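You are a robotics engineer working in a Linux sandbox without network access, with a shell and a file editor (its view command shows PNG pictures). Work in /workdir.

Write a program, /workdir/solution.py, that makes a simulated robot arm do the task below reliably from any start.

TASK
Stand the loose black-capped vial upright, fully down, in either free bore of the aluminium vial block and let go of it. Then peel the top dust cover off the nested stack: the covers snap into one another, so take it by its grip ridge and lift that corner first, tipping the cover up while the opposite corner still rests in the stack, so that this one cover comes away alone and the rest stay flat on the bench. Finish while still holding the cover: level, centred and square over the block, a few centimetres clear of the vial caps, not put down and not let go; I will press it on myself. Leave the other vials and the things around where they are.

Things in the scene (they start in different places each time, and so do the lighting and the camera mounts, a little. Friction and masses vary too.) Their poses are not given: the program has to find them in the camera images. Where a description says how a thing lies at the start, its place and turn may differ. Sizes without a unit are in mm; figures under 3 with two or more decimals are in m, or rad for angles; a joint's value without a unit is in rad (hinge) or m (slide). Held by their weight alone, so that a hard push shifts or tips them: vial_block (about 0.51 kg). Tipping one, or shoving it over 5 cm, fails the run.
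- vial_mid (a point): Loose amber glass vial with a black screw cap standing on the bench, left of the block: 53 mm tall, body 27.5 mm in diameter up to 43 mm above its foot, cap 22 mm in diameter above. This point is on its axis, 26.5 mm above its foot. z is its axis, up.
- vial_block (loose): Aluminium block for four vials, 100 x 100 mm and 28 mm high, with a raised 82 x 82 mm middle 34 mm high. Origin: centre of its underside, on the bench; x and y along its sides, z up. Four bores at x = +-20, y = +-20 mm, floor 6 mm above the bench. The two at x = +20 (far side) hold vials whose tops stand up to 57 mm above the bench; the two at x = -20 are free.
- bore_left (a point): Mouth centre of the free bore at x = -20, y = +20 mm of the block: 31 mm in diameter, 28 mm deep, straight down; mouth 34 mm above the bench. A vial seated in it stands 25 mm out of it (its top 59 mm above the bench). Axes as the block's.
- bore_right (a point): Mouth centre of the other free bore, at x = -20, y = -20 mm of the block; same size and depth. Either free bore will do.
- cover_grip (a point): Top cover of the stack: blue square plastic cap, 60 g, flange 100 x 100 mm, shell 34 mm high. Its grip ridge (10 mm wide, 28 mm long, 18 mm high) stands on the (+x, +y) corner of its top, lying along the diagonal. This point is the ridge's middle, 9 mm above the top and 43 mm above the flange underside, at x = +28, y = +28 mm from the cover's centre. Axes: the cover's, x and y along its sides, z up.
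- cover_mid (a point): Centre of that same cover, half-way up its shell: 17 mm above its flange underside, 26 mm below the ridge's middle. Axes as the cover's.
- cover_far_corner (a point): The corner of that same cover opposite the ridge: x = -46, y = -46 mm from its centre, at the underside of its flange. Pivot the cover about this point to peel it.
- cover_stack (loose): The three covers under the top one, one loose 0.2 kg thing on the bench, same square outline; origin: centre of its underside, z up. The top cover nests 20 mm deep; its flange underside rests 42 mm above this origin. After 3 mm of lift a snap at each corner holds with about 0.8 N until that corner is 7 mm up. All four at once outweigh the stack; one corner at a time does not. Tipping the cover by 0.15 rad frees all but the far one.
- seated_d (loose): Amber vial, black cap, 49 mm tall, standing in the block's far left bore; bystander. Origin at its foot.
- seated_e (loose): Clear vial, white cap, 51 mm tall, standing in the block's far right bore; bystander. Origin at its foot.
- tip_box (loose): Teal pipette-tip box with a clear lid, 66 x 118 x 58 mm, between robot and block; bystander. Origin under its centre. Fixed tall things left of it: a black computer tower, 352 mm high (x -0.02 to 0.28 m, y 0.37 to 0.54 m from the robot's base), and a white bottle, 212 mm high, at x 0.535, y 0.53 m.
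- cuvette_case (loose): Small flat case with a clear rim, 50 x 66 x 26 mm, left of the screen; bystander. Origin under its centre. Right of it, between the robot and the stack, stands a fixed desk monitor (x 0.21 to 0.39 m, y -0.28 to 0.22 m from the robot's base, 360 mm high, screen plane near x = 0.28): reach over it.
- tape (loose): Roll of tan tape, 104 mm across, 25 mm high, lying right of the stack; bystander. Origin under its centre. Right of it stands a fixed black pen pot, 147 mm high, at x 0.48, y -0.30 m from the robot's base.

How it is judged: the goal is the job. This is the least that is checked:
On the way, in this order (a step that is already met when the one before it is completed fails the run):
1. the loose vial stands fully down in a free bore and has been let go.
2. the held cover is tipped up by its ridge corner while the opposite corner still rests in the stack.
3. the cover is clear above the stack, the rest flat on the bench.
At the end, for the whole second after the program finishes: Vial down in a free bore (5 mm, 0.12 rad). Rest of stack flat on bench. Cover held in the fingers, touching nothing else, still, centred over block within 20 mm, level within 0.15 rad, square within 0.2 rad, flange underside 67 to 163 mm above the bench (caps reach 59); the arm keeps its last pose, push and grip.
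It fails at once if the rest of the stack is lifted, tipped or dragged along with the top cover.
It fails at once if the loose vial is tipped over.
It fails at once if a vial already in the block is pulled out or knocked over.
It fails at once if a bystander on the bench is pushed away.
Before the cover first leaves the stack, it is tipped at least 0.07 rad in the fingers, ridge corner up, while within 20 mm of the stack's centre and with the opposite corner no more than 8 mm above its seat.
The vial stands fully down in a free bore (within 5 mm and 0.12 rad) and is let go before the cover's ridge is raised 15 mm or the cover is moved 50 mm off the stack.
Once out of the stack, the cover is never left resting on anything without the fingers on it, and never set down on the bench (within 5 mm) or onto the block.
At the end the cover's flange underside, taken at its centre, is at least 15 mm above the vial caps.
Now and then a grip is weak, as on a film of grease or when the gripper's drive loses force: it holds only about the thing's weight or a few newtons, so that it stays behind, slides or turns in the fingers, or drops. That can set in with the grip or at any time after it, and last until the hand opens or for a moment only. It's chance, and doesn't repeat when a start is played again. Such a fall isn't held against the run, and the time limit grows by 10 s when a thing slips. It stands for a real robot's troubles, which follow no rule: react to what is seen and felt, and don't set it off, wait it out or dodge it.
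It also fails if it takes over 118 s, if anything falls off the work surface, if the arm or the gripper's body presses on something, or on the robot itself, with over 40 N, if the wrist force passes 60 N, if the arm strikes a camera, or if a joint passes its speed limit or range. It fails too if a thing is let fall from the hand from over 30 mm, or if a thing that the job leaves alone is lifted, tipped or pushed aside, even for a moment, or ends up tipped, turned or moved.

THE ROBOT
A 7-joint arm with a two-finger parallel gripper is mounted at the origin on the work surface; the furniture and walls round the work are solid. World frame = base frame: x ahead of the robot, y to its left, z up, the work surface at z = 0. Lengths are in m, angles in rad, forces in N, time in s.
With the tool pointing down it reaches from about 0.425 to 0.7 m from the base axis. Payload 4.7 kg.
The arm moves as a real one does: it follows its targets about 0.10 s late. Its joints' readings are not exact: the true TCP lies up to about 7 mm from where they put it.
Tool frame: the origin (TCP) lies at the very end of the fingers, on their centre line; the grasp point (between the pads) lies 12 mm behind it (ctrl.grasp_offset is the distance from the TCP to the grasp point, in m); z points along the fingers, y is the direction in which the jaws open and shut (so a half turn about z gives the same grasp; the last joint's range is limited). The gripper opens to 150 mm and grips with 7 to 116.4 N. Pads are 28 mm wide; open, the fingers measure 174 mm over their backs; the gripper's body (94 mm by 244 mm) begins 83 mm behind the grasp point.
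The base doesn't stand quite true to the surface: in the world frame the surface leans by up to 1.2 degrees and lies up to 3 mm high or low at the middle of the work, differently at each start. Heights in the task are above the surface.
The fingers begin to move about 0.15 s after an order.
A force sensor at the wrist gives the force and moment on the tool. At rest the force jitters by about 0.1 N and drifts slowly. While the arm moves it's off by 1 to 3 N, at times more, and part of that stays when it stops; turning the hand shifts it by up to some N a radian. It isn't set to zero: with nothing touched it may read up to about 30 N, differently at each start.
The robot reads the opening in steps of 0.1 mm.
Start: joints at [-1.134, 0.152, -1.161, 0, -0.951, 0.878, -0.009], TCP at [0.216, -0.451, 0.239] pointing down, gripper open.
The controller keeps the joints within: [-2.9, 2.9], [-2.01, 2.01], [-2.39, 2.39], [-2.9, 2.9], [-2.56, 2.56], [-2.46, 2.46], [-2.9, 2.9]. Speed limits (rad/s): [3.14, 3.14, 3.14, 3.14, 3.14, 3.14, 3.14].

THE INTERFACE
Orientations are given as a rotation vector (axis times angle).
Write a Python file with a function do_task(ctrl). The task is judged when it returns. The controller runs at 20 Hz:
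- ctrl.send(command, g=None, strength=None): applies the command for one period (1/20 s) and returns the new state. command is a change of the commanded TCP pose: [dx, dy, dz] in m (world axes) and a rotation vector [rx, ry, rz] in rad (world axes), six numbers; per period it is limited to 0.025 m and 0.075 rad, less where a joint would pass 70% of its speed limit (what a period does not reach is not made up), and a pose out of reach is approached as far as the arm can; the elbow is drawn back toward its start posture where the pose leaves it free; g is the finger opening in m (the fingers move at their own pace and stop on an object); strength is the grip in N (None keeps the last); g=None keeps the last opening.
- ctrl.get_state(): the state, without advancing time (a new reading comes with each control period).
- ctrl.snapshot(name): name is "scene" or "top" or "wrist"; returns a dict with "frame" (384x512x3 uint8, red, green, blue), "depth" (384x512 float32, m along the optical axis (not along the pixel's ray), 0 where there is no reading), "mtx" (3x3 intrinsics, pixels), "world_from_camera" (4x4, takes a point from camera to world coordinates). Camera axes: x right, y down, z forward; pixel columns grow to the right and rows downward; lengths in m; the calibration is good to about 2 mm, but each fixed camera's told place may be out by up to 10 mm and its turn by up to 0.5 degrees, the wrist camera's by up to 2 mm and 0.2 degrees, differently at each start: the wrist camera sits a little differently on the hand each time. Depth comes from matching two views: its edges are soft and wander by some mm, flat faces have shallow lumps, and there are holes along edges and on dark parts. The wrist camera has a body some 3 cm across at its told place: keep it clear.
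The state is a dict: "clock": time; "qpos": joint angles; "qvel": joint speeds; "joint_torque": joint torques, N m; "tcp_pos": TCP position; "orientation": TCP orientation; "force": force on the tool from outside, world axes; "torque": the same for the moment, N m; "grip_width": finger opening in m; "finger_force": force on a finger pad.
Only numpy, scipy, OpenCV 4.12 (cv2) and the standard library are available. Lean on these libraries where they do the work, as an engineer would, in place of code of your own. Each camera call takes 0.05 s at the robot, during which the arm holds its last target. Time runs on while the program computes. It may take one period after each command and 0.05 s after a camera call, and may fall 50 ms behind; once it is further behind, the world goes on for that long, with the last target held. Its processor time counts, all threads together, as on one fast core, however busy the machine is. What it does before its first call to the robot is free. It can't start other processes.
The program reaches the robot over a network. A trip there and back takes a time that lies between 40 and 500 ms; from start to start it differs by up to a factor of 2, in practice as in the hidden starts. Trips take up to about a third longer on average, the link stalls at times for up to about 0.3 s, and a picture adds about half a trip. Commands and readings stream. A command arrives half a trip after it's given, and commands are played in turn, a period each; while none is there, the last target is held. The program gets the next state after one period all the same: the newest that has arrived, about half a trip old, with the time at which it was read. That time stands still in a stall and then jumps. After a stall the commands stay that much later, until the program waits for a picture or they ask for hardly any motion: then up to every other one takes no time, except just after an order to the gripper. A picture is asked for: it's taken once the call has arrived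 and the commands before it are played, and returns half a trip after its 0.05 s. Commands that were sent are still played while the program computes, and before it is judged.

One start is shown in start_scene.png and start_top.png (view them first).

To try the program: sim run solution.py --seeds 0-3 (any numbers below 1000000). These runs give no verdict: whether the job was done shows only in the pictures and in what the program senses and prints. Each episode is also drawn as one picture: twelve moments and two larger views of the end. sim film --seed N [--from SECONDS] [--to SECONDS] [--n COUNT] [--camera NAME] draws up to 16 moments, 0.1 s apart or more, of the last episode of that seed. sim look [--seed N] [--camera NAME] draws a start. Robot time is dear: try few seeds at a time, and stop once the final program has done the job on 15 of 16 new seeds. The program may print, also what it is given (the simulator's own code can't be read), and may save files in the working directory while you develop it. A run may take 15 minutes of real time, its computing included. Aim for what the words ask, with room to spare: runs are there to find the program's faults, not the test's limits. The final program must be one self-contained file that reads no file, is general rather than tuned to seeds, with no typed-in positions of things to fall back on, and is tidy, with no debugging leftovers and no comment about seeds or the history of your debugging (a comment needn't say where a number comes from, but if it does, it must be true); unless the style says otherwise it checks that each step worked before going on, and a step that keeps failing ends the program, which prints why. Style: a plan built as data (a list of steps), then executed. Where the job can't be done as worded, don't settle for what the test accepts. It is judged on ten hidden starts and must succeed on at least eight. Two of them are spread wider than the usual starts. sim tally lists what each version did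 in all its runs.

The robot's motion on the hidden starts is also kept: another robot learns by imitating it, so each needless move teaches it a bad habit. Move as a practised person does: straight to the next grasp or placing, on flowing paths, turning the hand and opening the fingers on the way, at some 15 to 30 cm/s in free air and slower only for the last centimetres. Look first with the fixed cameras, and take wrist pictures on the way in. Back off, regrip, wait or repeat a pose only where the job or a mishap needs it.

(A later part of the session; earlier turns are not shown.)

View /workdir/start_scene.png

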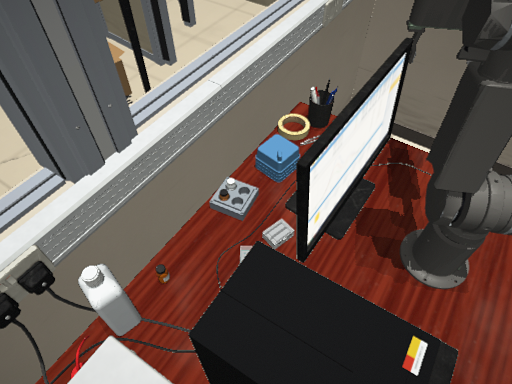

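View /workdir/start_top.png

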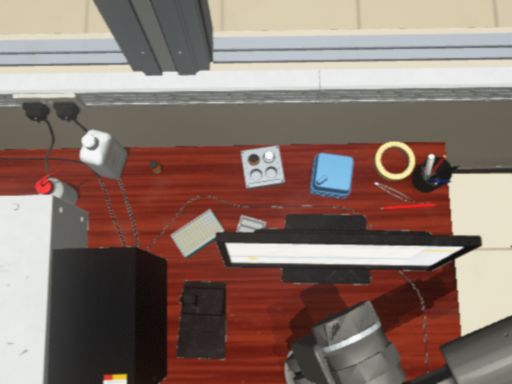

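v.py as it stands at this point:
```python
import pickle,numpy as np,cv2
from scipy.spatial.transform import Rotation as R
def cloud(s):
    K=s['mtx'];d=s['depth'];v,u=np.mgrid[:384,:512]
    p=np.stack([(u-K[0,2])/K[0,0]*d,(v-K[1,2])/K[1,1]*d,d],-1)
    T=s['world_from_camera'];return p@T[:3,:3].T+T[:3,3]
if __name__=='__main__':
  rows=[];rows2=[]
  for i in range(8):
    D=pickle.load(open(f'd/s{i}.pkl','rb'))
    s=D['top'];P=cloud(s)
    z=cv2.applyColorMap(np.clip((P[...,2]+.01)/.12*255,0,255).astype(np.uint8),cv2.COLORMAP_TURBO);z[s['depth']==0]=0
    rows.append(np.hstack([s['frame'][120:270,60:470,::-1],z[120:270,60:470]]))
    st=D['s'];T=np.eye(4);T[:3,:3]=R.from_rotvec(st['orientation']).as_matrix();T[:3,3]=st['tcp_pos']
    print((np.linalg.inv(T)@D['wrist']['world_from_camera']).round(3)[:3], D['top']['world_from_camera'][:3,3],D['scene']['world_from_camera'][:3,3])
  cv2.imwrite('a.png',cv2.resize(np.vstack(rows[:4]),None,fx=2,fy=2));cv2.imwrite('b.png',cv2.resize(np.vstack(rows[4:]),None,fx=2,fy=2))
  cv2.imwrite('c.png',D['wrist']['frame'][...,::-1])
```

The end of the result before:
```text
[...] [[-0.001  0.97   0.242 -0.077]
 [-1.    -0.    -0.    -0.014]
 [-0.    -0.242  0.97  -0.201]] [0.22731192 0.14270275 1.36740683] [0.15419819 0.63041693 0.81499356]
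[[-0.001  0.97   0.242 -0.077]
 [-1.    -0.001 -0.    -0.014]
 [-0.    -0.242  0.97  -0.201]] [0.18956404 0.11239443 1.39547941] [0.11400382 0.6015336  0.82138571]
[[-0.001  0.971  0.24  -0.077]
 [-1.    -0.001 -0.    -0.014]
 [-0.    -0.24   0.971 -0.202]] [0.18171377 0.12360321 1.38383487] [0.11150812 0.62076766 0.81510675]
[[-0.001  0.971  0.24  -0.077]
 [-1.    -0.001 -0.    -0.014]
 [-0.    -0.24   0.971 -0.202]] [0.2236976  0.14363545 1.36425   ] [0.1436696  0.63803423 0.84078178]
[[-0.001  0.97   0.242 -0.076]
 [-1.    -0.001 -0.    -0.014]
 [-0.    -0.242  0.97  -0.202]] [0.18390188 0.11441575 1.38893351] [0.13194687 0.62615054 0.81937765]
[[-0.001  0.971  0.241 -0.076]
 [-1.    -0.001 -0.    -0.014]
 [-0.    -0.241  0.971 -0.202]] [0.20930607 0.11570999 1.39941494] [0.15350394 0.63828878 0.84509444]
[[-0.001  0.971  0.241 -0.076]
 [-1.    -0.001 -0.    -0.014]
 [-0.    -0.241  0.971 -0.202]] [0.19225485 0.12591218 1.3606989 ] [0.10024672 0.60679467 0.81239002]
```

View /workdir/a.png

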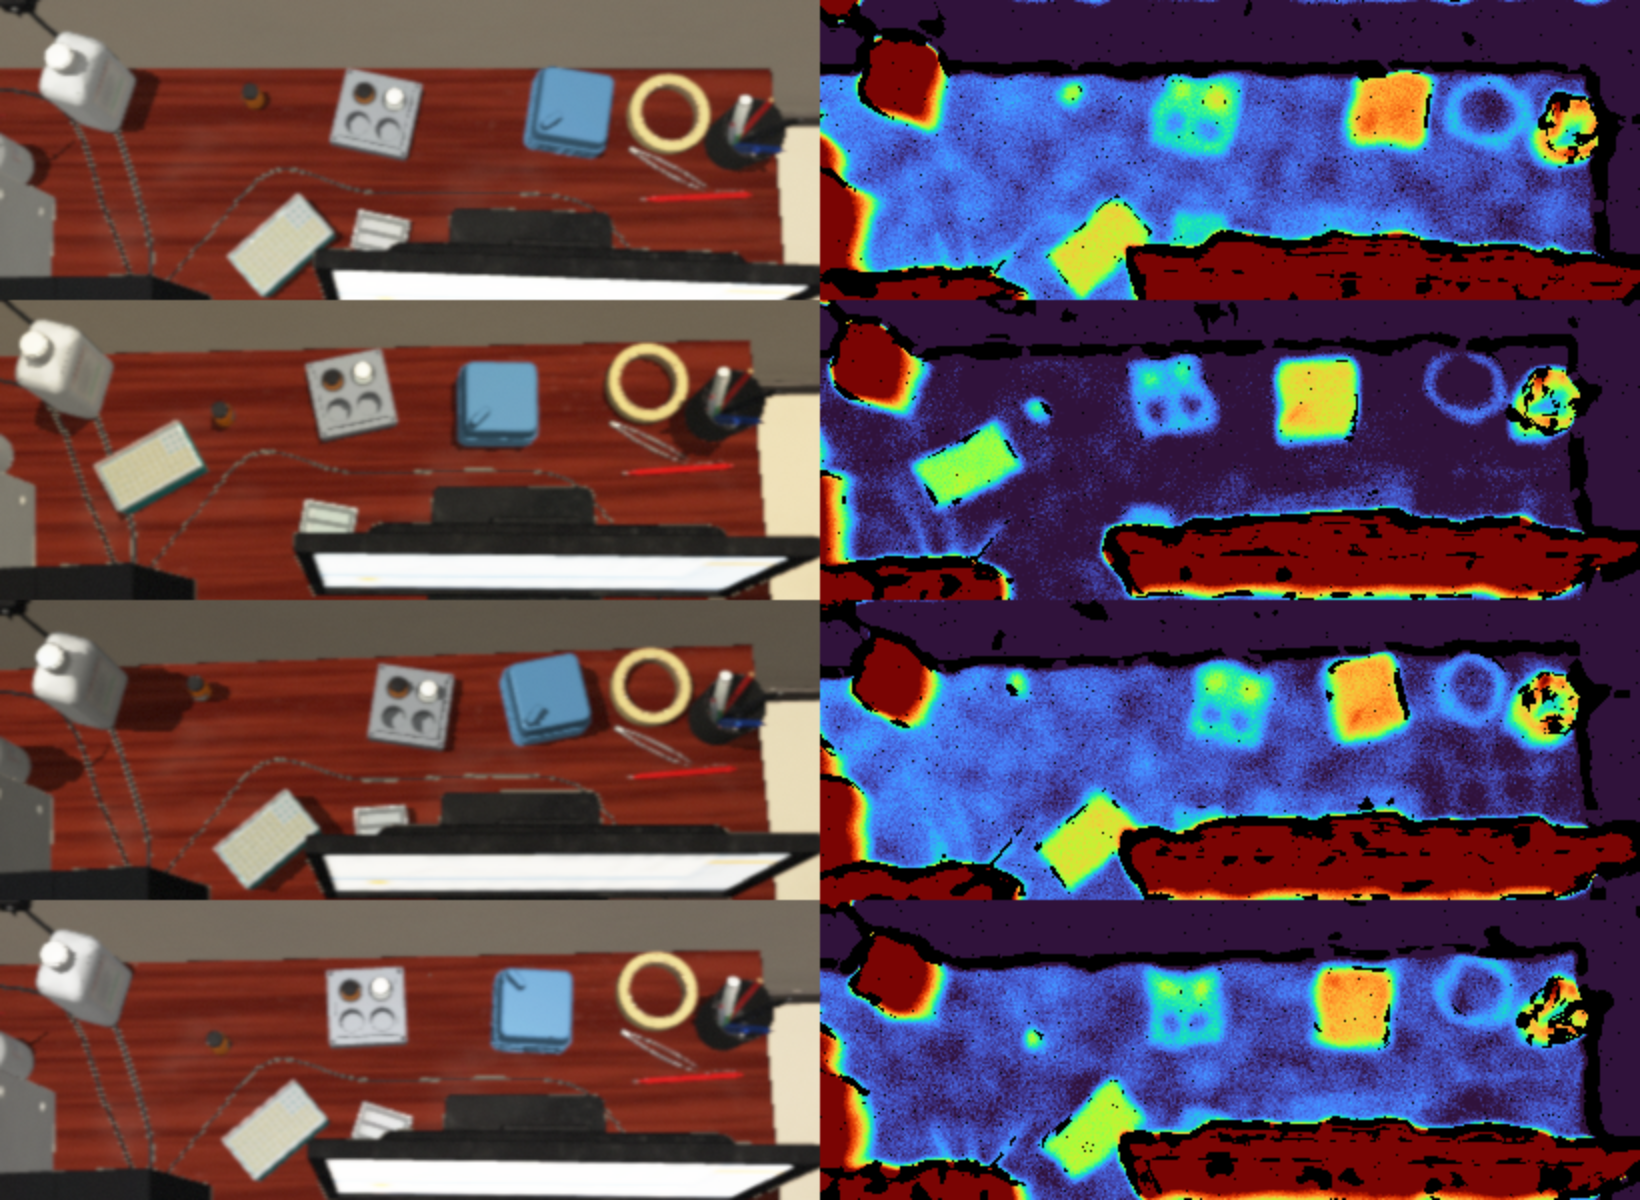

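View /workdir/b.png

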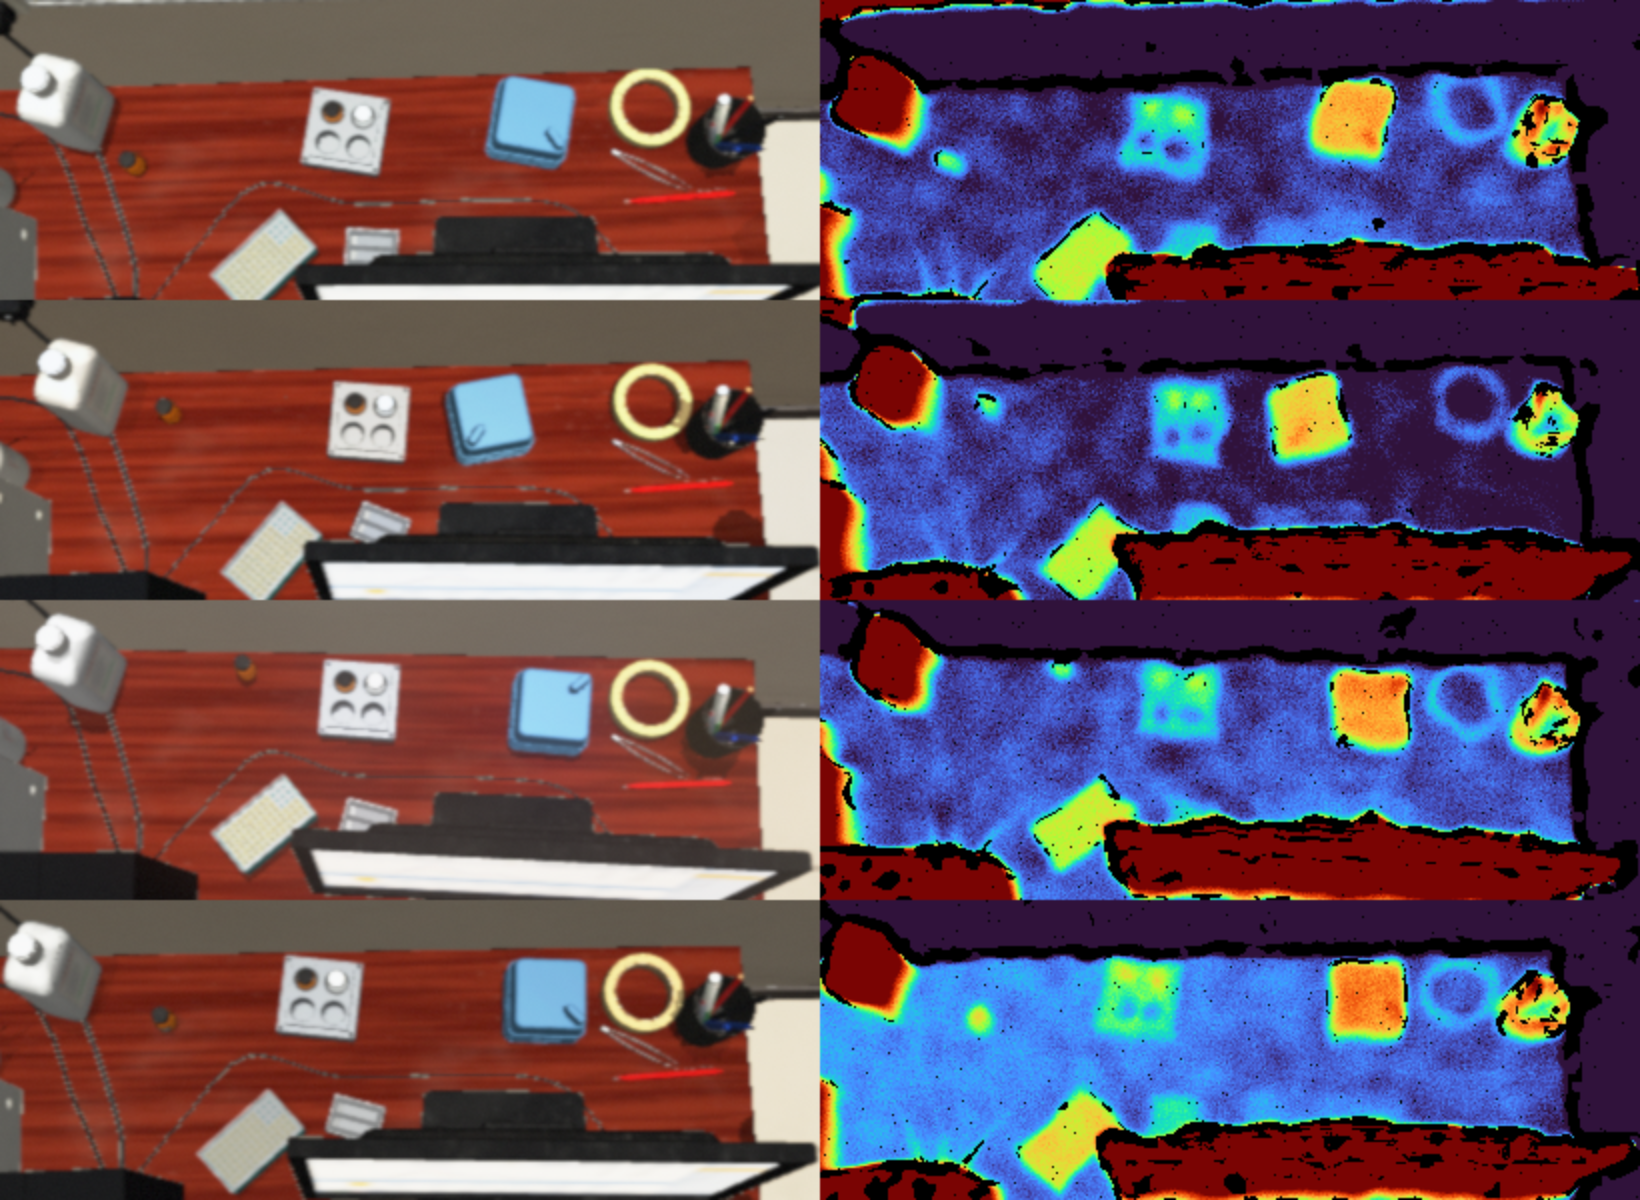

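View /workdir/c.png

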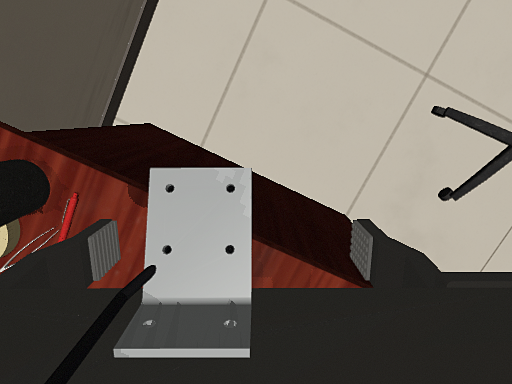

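```bash
cd /workdir; cat > v2.py <<'E'
from v import *
ims=[]
Ps=[];Cs=[]
for i in range(8):
    D=pickle.load(open(f'd/s{i}.pkl','rb'))
    for n in('top','scene'):
        s=D[n];m=s['depth']>0;Ps.append(cloud(s)[m]);Cs.append(s['frame'][m][:,::-1])
P=np.vstack(Ps[:2]);C=np.vstack(Cs[:2])
def proj(a,b,ra,rb,order,sel):
    S=700;im=np.full((int((rb[1]-rb[0])*S),int((ra[1]-ra[0])*S),3),(120,200,120),np.uint8)
    p=P[sel];c=C[sel];o=np.argsort(order[sel]);p=p[o];c=c[o]
    u=((p[:,a]-ra[0])*S).astype(int);v=((rb[1]-p[:,b])*S).astype(int)
    k=(u>=0)&(u<im.shape[1])&(v>=0)&(v<im.shape[0]);im[v[k],u[k]]=c[k]
    for t in np.arange(-1,1.2,.1):
        x=int((t-ra[0])*S);y=int((rb[1]-t)*S)
        cv2.line(im,(x,0),(x,2000),(0,255,255),1);cv2.line(im,(0,y),(2000,y),(0,255,255),1)
        cv2.putText(im,f'{t:.1f}',(x,12),0,.4,(0,0,255));cv2.putText(im,f'{t:.1f}',(0,y),0,.4,(0,0,255))
    return im
cv2.imwrite('a.png',np.hstack([proj(0,1,(-.2,1.0),(-.7,.7),P[:,2],P[:,2]>-.05),proj(0,2,(-.2,1.0),(-.2,1.2),-P[:,1],abs(P[:,1])<.6)]))
s=D['wrist'];d=s['depth'];z=cv2.applyColorMap(np.clip(d/.5*255,0,255).astype(np.uint8),cv2.COLORMAP_TURBO)
cv2.imwrite('b.png',np.vstack([np.hstack([s['frame'][...,::-1],z]),np.hstack([pickle.load(open(f'd/s{i}.pkl','rb'))['wrist']['frame'][...,::-1] for i in (0,1)])]))
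print(d[220,200],d[330,180],d[330,400],d[250,100])
E
python3 v2.py
```

View /workdir/a.png

View /workdir/b.png

```text
0.08493351 0.07141602 0.076859444 0.18692969
```

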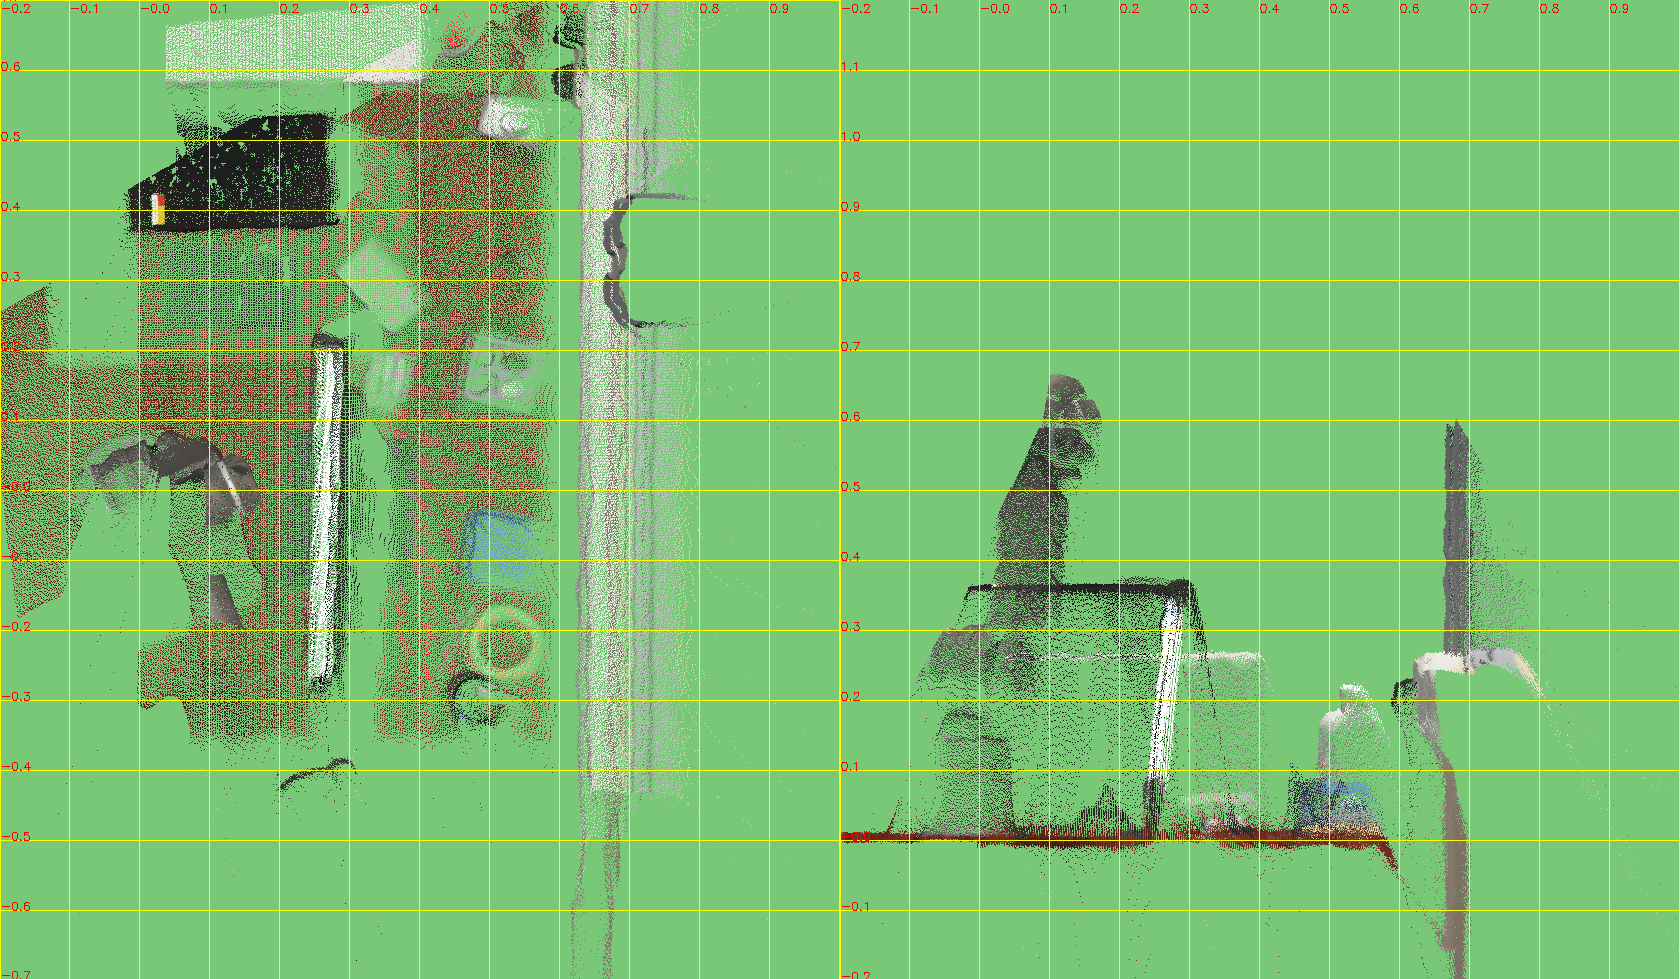

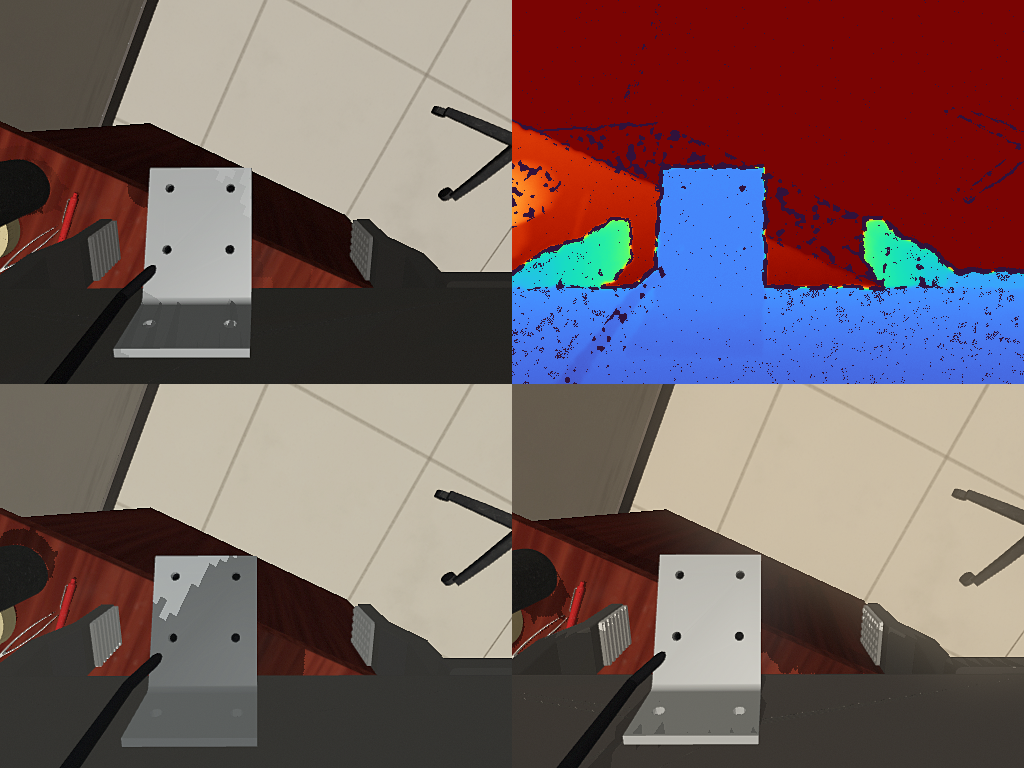

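```bash
cd /workdir; cat > explore.py <<'E'
import numpy as np, pickle
from scipy.spatial.transform import Rotation as R
def ori(yaw,tilt=0,roll=0):
    return R.from_euler('z',yaw)*R.from_euler('x',np.pi)*R.from_euler('y',tilt)*R.from_euler('x',roll)
def do_task(ctrl):
    log=[];pics=[]
    s=ctrl.get_state();cur={'p':s['tcp_pos'].copy(),'r':R.from_rotvec(s['orientation'])}
    def go(p,r,v=.2,g=None):
        p=np.array(p);dp=p-cur['p'];dr=(r*cur['r'].inv()).as_rotvec()
        n=int(max(np.linalg.norm(dp)/v,np.linalg.norm(dr)/.8,.3)*20*1.5)+1
        t=np.linspace(0,1,n+1);w=np.diff(3*t**2-2*t**3)
        for i,k in enumerate(w):
            st=ctrl.send(np.r_[dp*k,dr*k],g);log.append((st,cur['p']+dp*w[:i+1].sum()))
        cur['p']=p;cur['r']=r
    def snap(*names):
        for _ in range(10): st=ctrl.send(np.zeros(6));log.append((st,cur['p']))
        d={n:ctrl.snapshot(n) for n in names};d['s']=ctrl.get_state();pics.append(d)
        print(d['s']['clock'],d['s']['qpos'].round(2),(d['s']['tcp_pos']-cur['p']).round(4),(R.from_rotvec(d['s']['orientation'])*cur['r'].inv()).as_rotvec().round(3),d['s']['force'].round(1))
    snap('top')
    go([.25,-.45,.45],ori(2.0)); 
    go([.47,-.1,.45],ori(3.14));snap('wrist','scene','top')
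    go([.47,-.1,.42],ori(3.14,-.3,.2));snap('wrist')
    go([.47,.15,.42],ori(2.2,.3,-.2));snap('wrist','scene')
    go([.47,.15,.42],ori(1.57));snap('wrist','scene','top')
    go([.45,-.05,.25],ori(2.4));snap('wrist','scene','top')
    go([.46,-.08,.16],ori(3.14),g=.04);snap('wrist','scene','top')
    go([.46,.15,.13],ori(3.14),g=.0275);snap('wrist','scene','top')
    go([.46,.33,.12],ori(3.14),g=.06);snap('wrist','scene','top')
    go([.46,.33,.4],ori(3.14,.2));snap('wrist','scene')
    go([.46,.33,.4],ori(5.0));snap('wrist','scene')
    go([.46,.33,.3],ori(6.28));snap('wrist','scene')
    go([.48,.33,.12],ori(6.28));snap('wrist','scene','top')
    pickle.dump((log,pics),open('d/ex.pkl','wb'))
E
sim run explore.py --seeds 0; ls pics
```

```text
seed 0: ran (48.42 s, 0.25 s of it while the program computed)
  peaks (forces smoothed over 0.04 s; joint_speed as a share of its limit): {'wrist_N': 9.89, 'joint_speed': 0.37}
  printed:
    0.85 [-1.13  0.16 -1.17  0.   -0.96  0.88 -0.01] [ 0.0004 -0.0003  0.001 ] [-0.002 -0.001  0.   ] [ 2.5  3.6 -3.5]
    7.5917 [-0.23  0.27 -0.52  0.   -0.86  1.47 -0.23] [-0.0007 -0.0066  0.0093] [-0.005 -0.022 -0.005] [-1.2  2.6 -4.4]
    9.2833 [-0.05 -0.15 -1.09 -0.2  -0.94  0.92 -0.11] [-0.0014 -0.0065  0.0084] [-0.004 -0.021 -0.001] [-0.9  2.3 -5.3]
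    12.9417 [-0.04  0.18 -0.75  0.42 -0.92  1.26  1.18] [-0.0008 -0.0066  0.0091] [-0.02  -0.007 -0.008] [ 1.8  3.9 -2.9]
    16.1083 [ 0.31  0.29 -0.57 -0.03 -0.88  1.41  1.87] [-0.001  -0.0065  0.0091] [-0.022  0.005 -0.005] [ 3.6  3.1 -4.2]
    20.05 [-0.12  0.01 -1.26 -0.02 -0.98  0.88  0.62] [-0.0011 -0.0066  0.0091] [-0.018 -0.013 -0.005] [ 1.   3.9 -4.3]
    23.3083 [-0.2   0.03 -1.44 -0.   -0.93  0.71 -0.19] [-0.0009 -0.0064  0.009 ] [-0.004 -0.022 -0.005] [-1.4  2.7 -4. ]
    26.9167 [ 0.3   0.08 -1.46 -0.01 -0.91  0.67  0.31] [-0.0009 -0.0065  0.0091] [-0.005 -0.022 -0.005] [-1.3  2.3 -3.9]
    30.45 [ 0.63  0.31 -1.24 -0.02 -0.83  0.74  0.62] [-0.0033 -0.0032  0.0091] [-0.005 -0.022  0.003] [-1.   2.4 -4.2]
    34.1917 [ 0.54  0.7  -0.17  0.13 -0.52  1.91  0.64] [-0.0012 -0.0063  0.0091] [-0.004 -0.021 -0.003] [-1.2  2.6 -3.6]
    39.2333 [ 0.59  0.45 -0.47  0.02 -0.7   1.52 -1.25] [-0.0011 -0.0066  0.0092] [ 0.022  0.002 -0.004] [ 0.3 -2.5 -4.2]
    43.2167 [ 0.59  0.37 -0.78  0.02 -0.82  1.19 -2.53] [-0.0017 -0.0069  0.0083] [ 0.004  0.023 -0.004] [ 4.5 -1.8 -4. ]
    46.7417 [ 0.57  0.39 -1.15  0.02 -0.8   0.82 -2.56] [-0.0011 -0.0067  0.0089] [ 0.004  0.022 -0.005] [ 4.2 -1.8 -4. ]
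seed 0 drawn, picture: /workdir/pics/film_9_0.png
1 run
film_9_0.png
```

View /workdir/pics/film_9_0.png

```bash
cd /workdir; cat > v3.py <<'E'
from v import *
log,pics=pickle.load(open('d/ex.pkl','rb'))
def grid(L,n):
    L=L+[np.zeros_like(L[0])]*(-len(L)%n);return np.vstack([np.hstack(L[i:i+n]) for i in range(0,len(L),n)])
cv2.imwrite('a.png',grid([p['wrist']['frame'][...,::-1] for p in pics if 'wrist' in p],4))
cv2.imwrite('b.png',grid([p['scene']['frame'][...,::-1] for p in pics if 'scene' in p],4))
cv2.imwrite('c.png',grid([p['top']['frame'][...,::-1] for p in pics if 'top' in p],4))
for st,c in log[:60:2]: print(st['clock'],(st['tcp_pos']).round(4),c.round(4))
E
python3 v3.py
```

View /workdir/a.png

View /workdir/b.png

View /workdir/c.png

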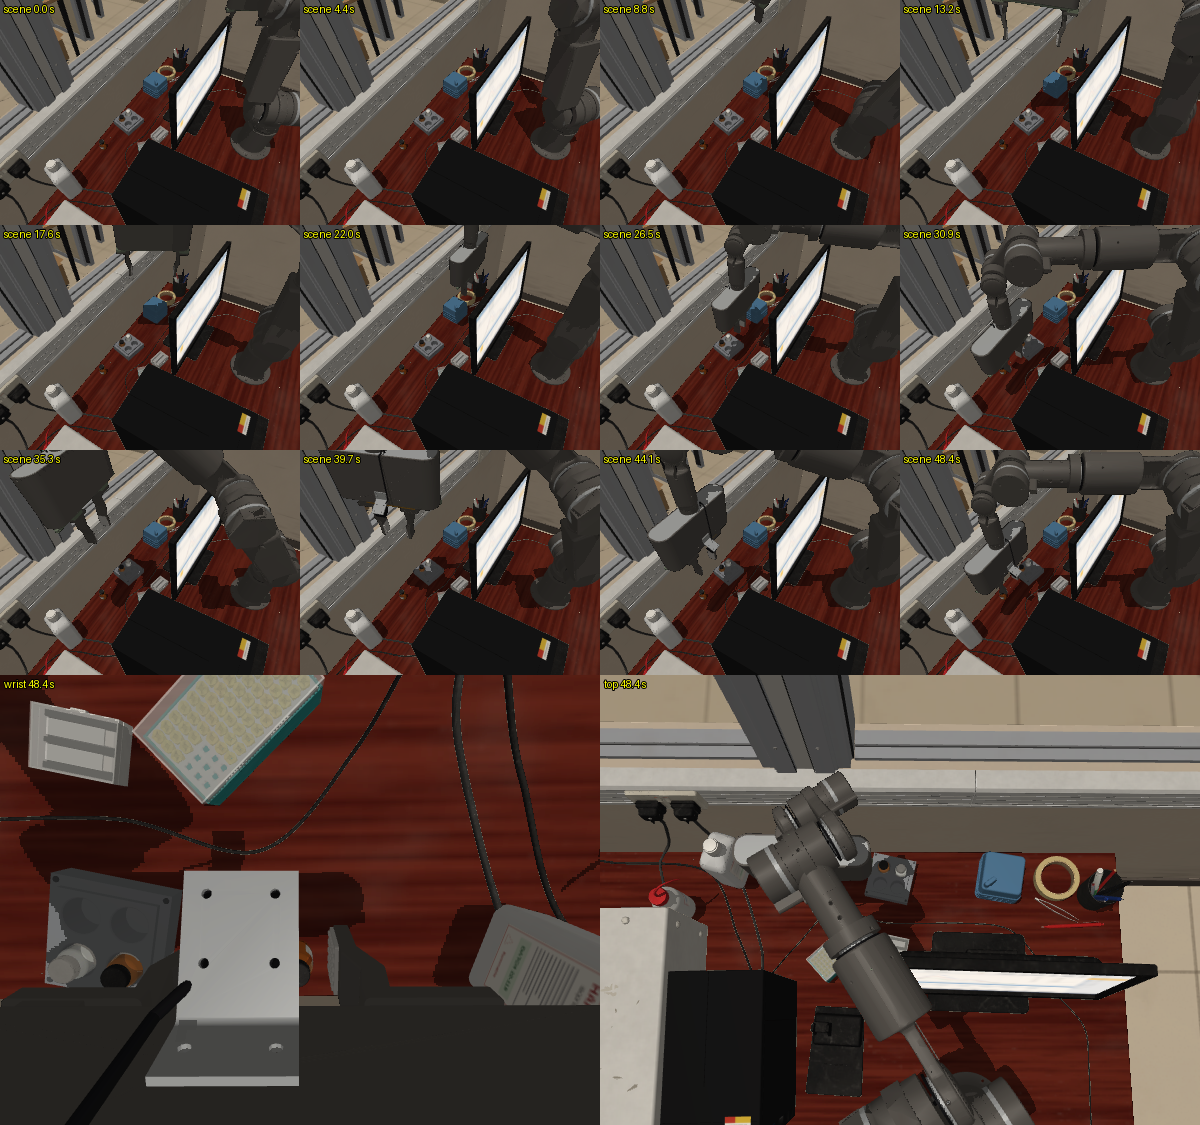

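```text
0.0 [ 0.2166 -0.4446  0.2294] [ 0.2166 -0.4446  0.2294]
0.0 [ 0.2166 -0.4446  0.2294] [ 0.2166 -0.4446  0.2294]
0.0917 [ 0.2169 -0.4452  0.2307] [ 0.2166 -0.4446  0.2294]
0.2167 [ 0.2169 -0.4452  0.231 ] [ 0.2166 -0.4446  0.2294]
0.2667 [ 0.2168 -0.4447  0.23  ] [ 0.2166 -0.4446  0.2294]
0.875 [ 0.2169 -0.4447  0.2301] [ 0.2167 -0.4446  0.23  ]
1.0083 [ 0.2169 -0.4448  0.2303] [ 0.2173 -0.4447  0.2343]
1.1083 [ 0.217  -0.4449  0.2305] [ 0.2185 -0.4449  0.2423]
1.1833 [ 0.2169 -0.4447  0.2301] [ 0.2203 -0.4452  0.2536]
1.2667 [ 0.2169 -0.4448  0.2305] [ 0.2224 -0.4455  0.2676]
1.35 [ 0.217  -0.4449  0.2345] [ 0.2248 -0.4459  0.2838]
1.5083 [ 0.2178 -0.4488  0.2523] [ 0.2275 -0.4464  0.3015]
1.6 [ 0.2189 -0.4497  0.2653] [ 0.2304 -0.4468  0.3203]
1.7083 [ 0.2212 -0.4501  0.2813] [ 0.2333 -0.4473  0.3397]
1.7833 [ 0.2231 -0.4507  0.2938] [ 0.2362 -0.4478  0.3591]
1.8667 [ 0.2252 -0.4509  0.3085] [ 0.2391 -0.4482  0.3779]
1.9917 [ 0.2281 -0.4502  0.3317] [ 0.2418 -0.4487  0.3957]
2.0583 [ 0.23   -0.4505  0.3446] [ 0.2442 -0.4491  0.4118]
2.2083 [ 0.2344 -0.4514  0.3738] [ 0.2463 -0.4494  0.4258]
2.2583 [ 0.2358 -0.4517  0.3832] [ 0.248  -0.4497  0.4371]
2.3583 [ 0.2385 -0.4522  0.4013] [ 0.2493 -0.4499  0.4452]
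2.4583 [ 0.241  -0.4526  0.4178] [ 0.2499 -0.45    0.4494]
2.6083 [ 0.2442 -0.4535  0.438 ] [ 0.2502 -0.4497  0.45  ]
2.7083 [ 0.2452 -0.4531  0.4456] [ 0.2514 -0.4477  0.45  ]
2.8 [ 0.2464 -0.4534  0.4529] [ 0.2539 -0.4437  0.45  ]
2.8583 [ 0.2469 -0.4536  0.4565] [ 0.2575 -0.438   0.45  ]
2.9917 [ 0.248  -0.4547  0.4592] [ 0.2622 -0.4306  0.45  ]
3.1083 [ 0.2501 -0.4546  0.4597] [ 0.2678 -0.4217  0.45  ]
3.1833 [ 0.2513 -0.4519  0.4588] [ 0.2742 -0.4114  0.45  ]
3.3083 [ 0.2553 -0.4475  0.4593] [ 0.2815 -0.3999  0.45  ]
```

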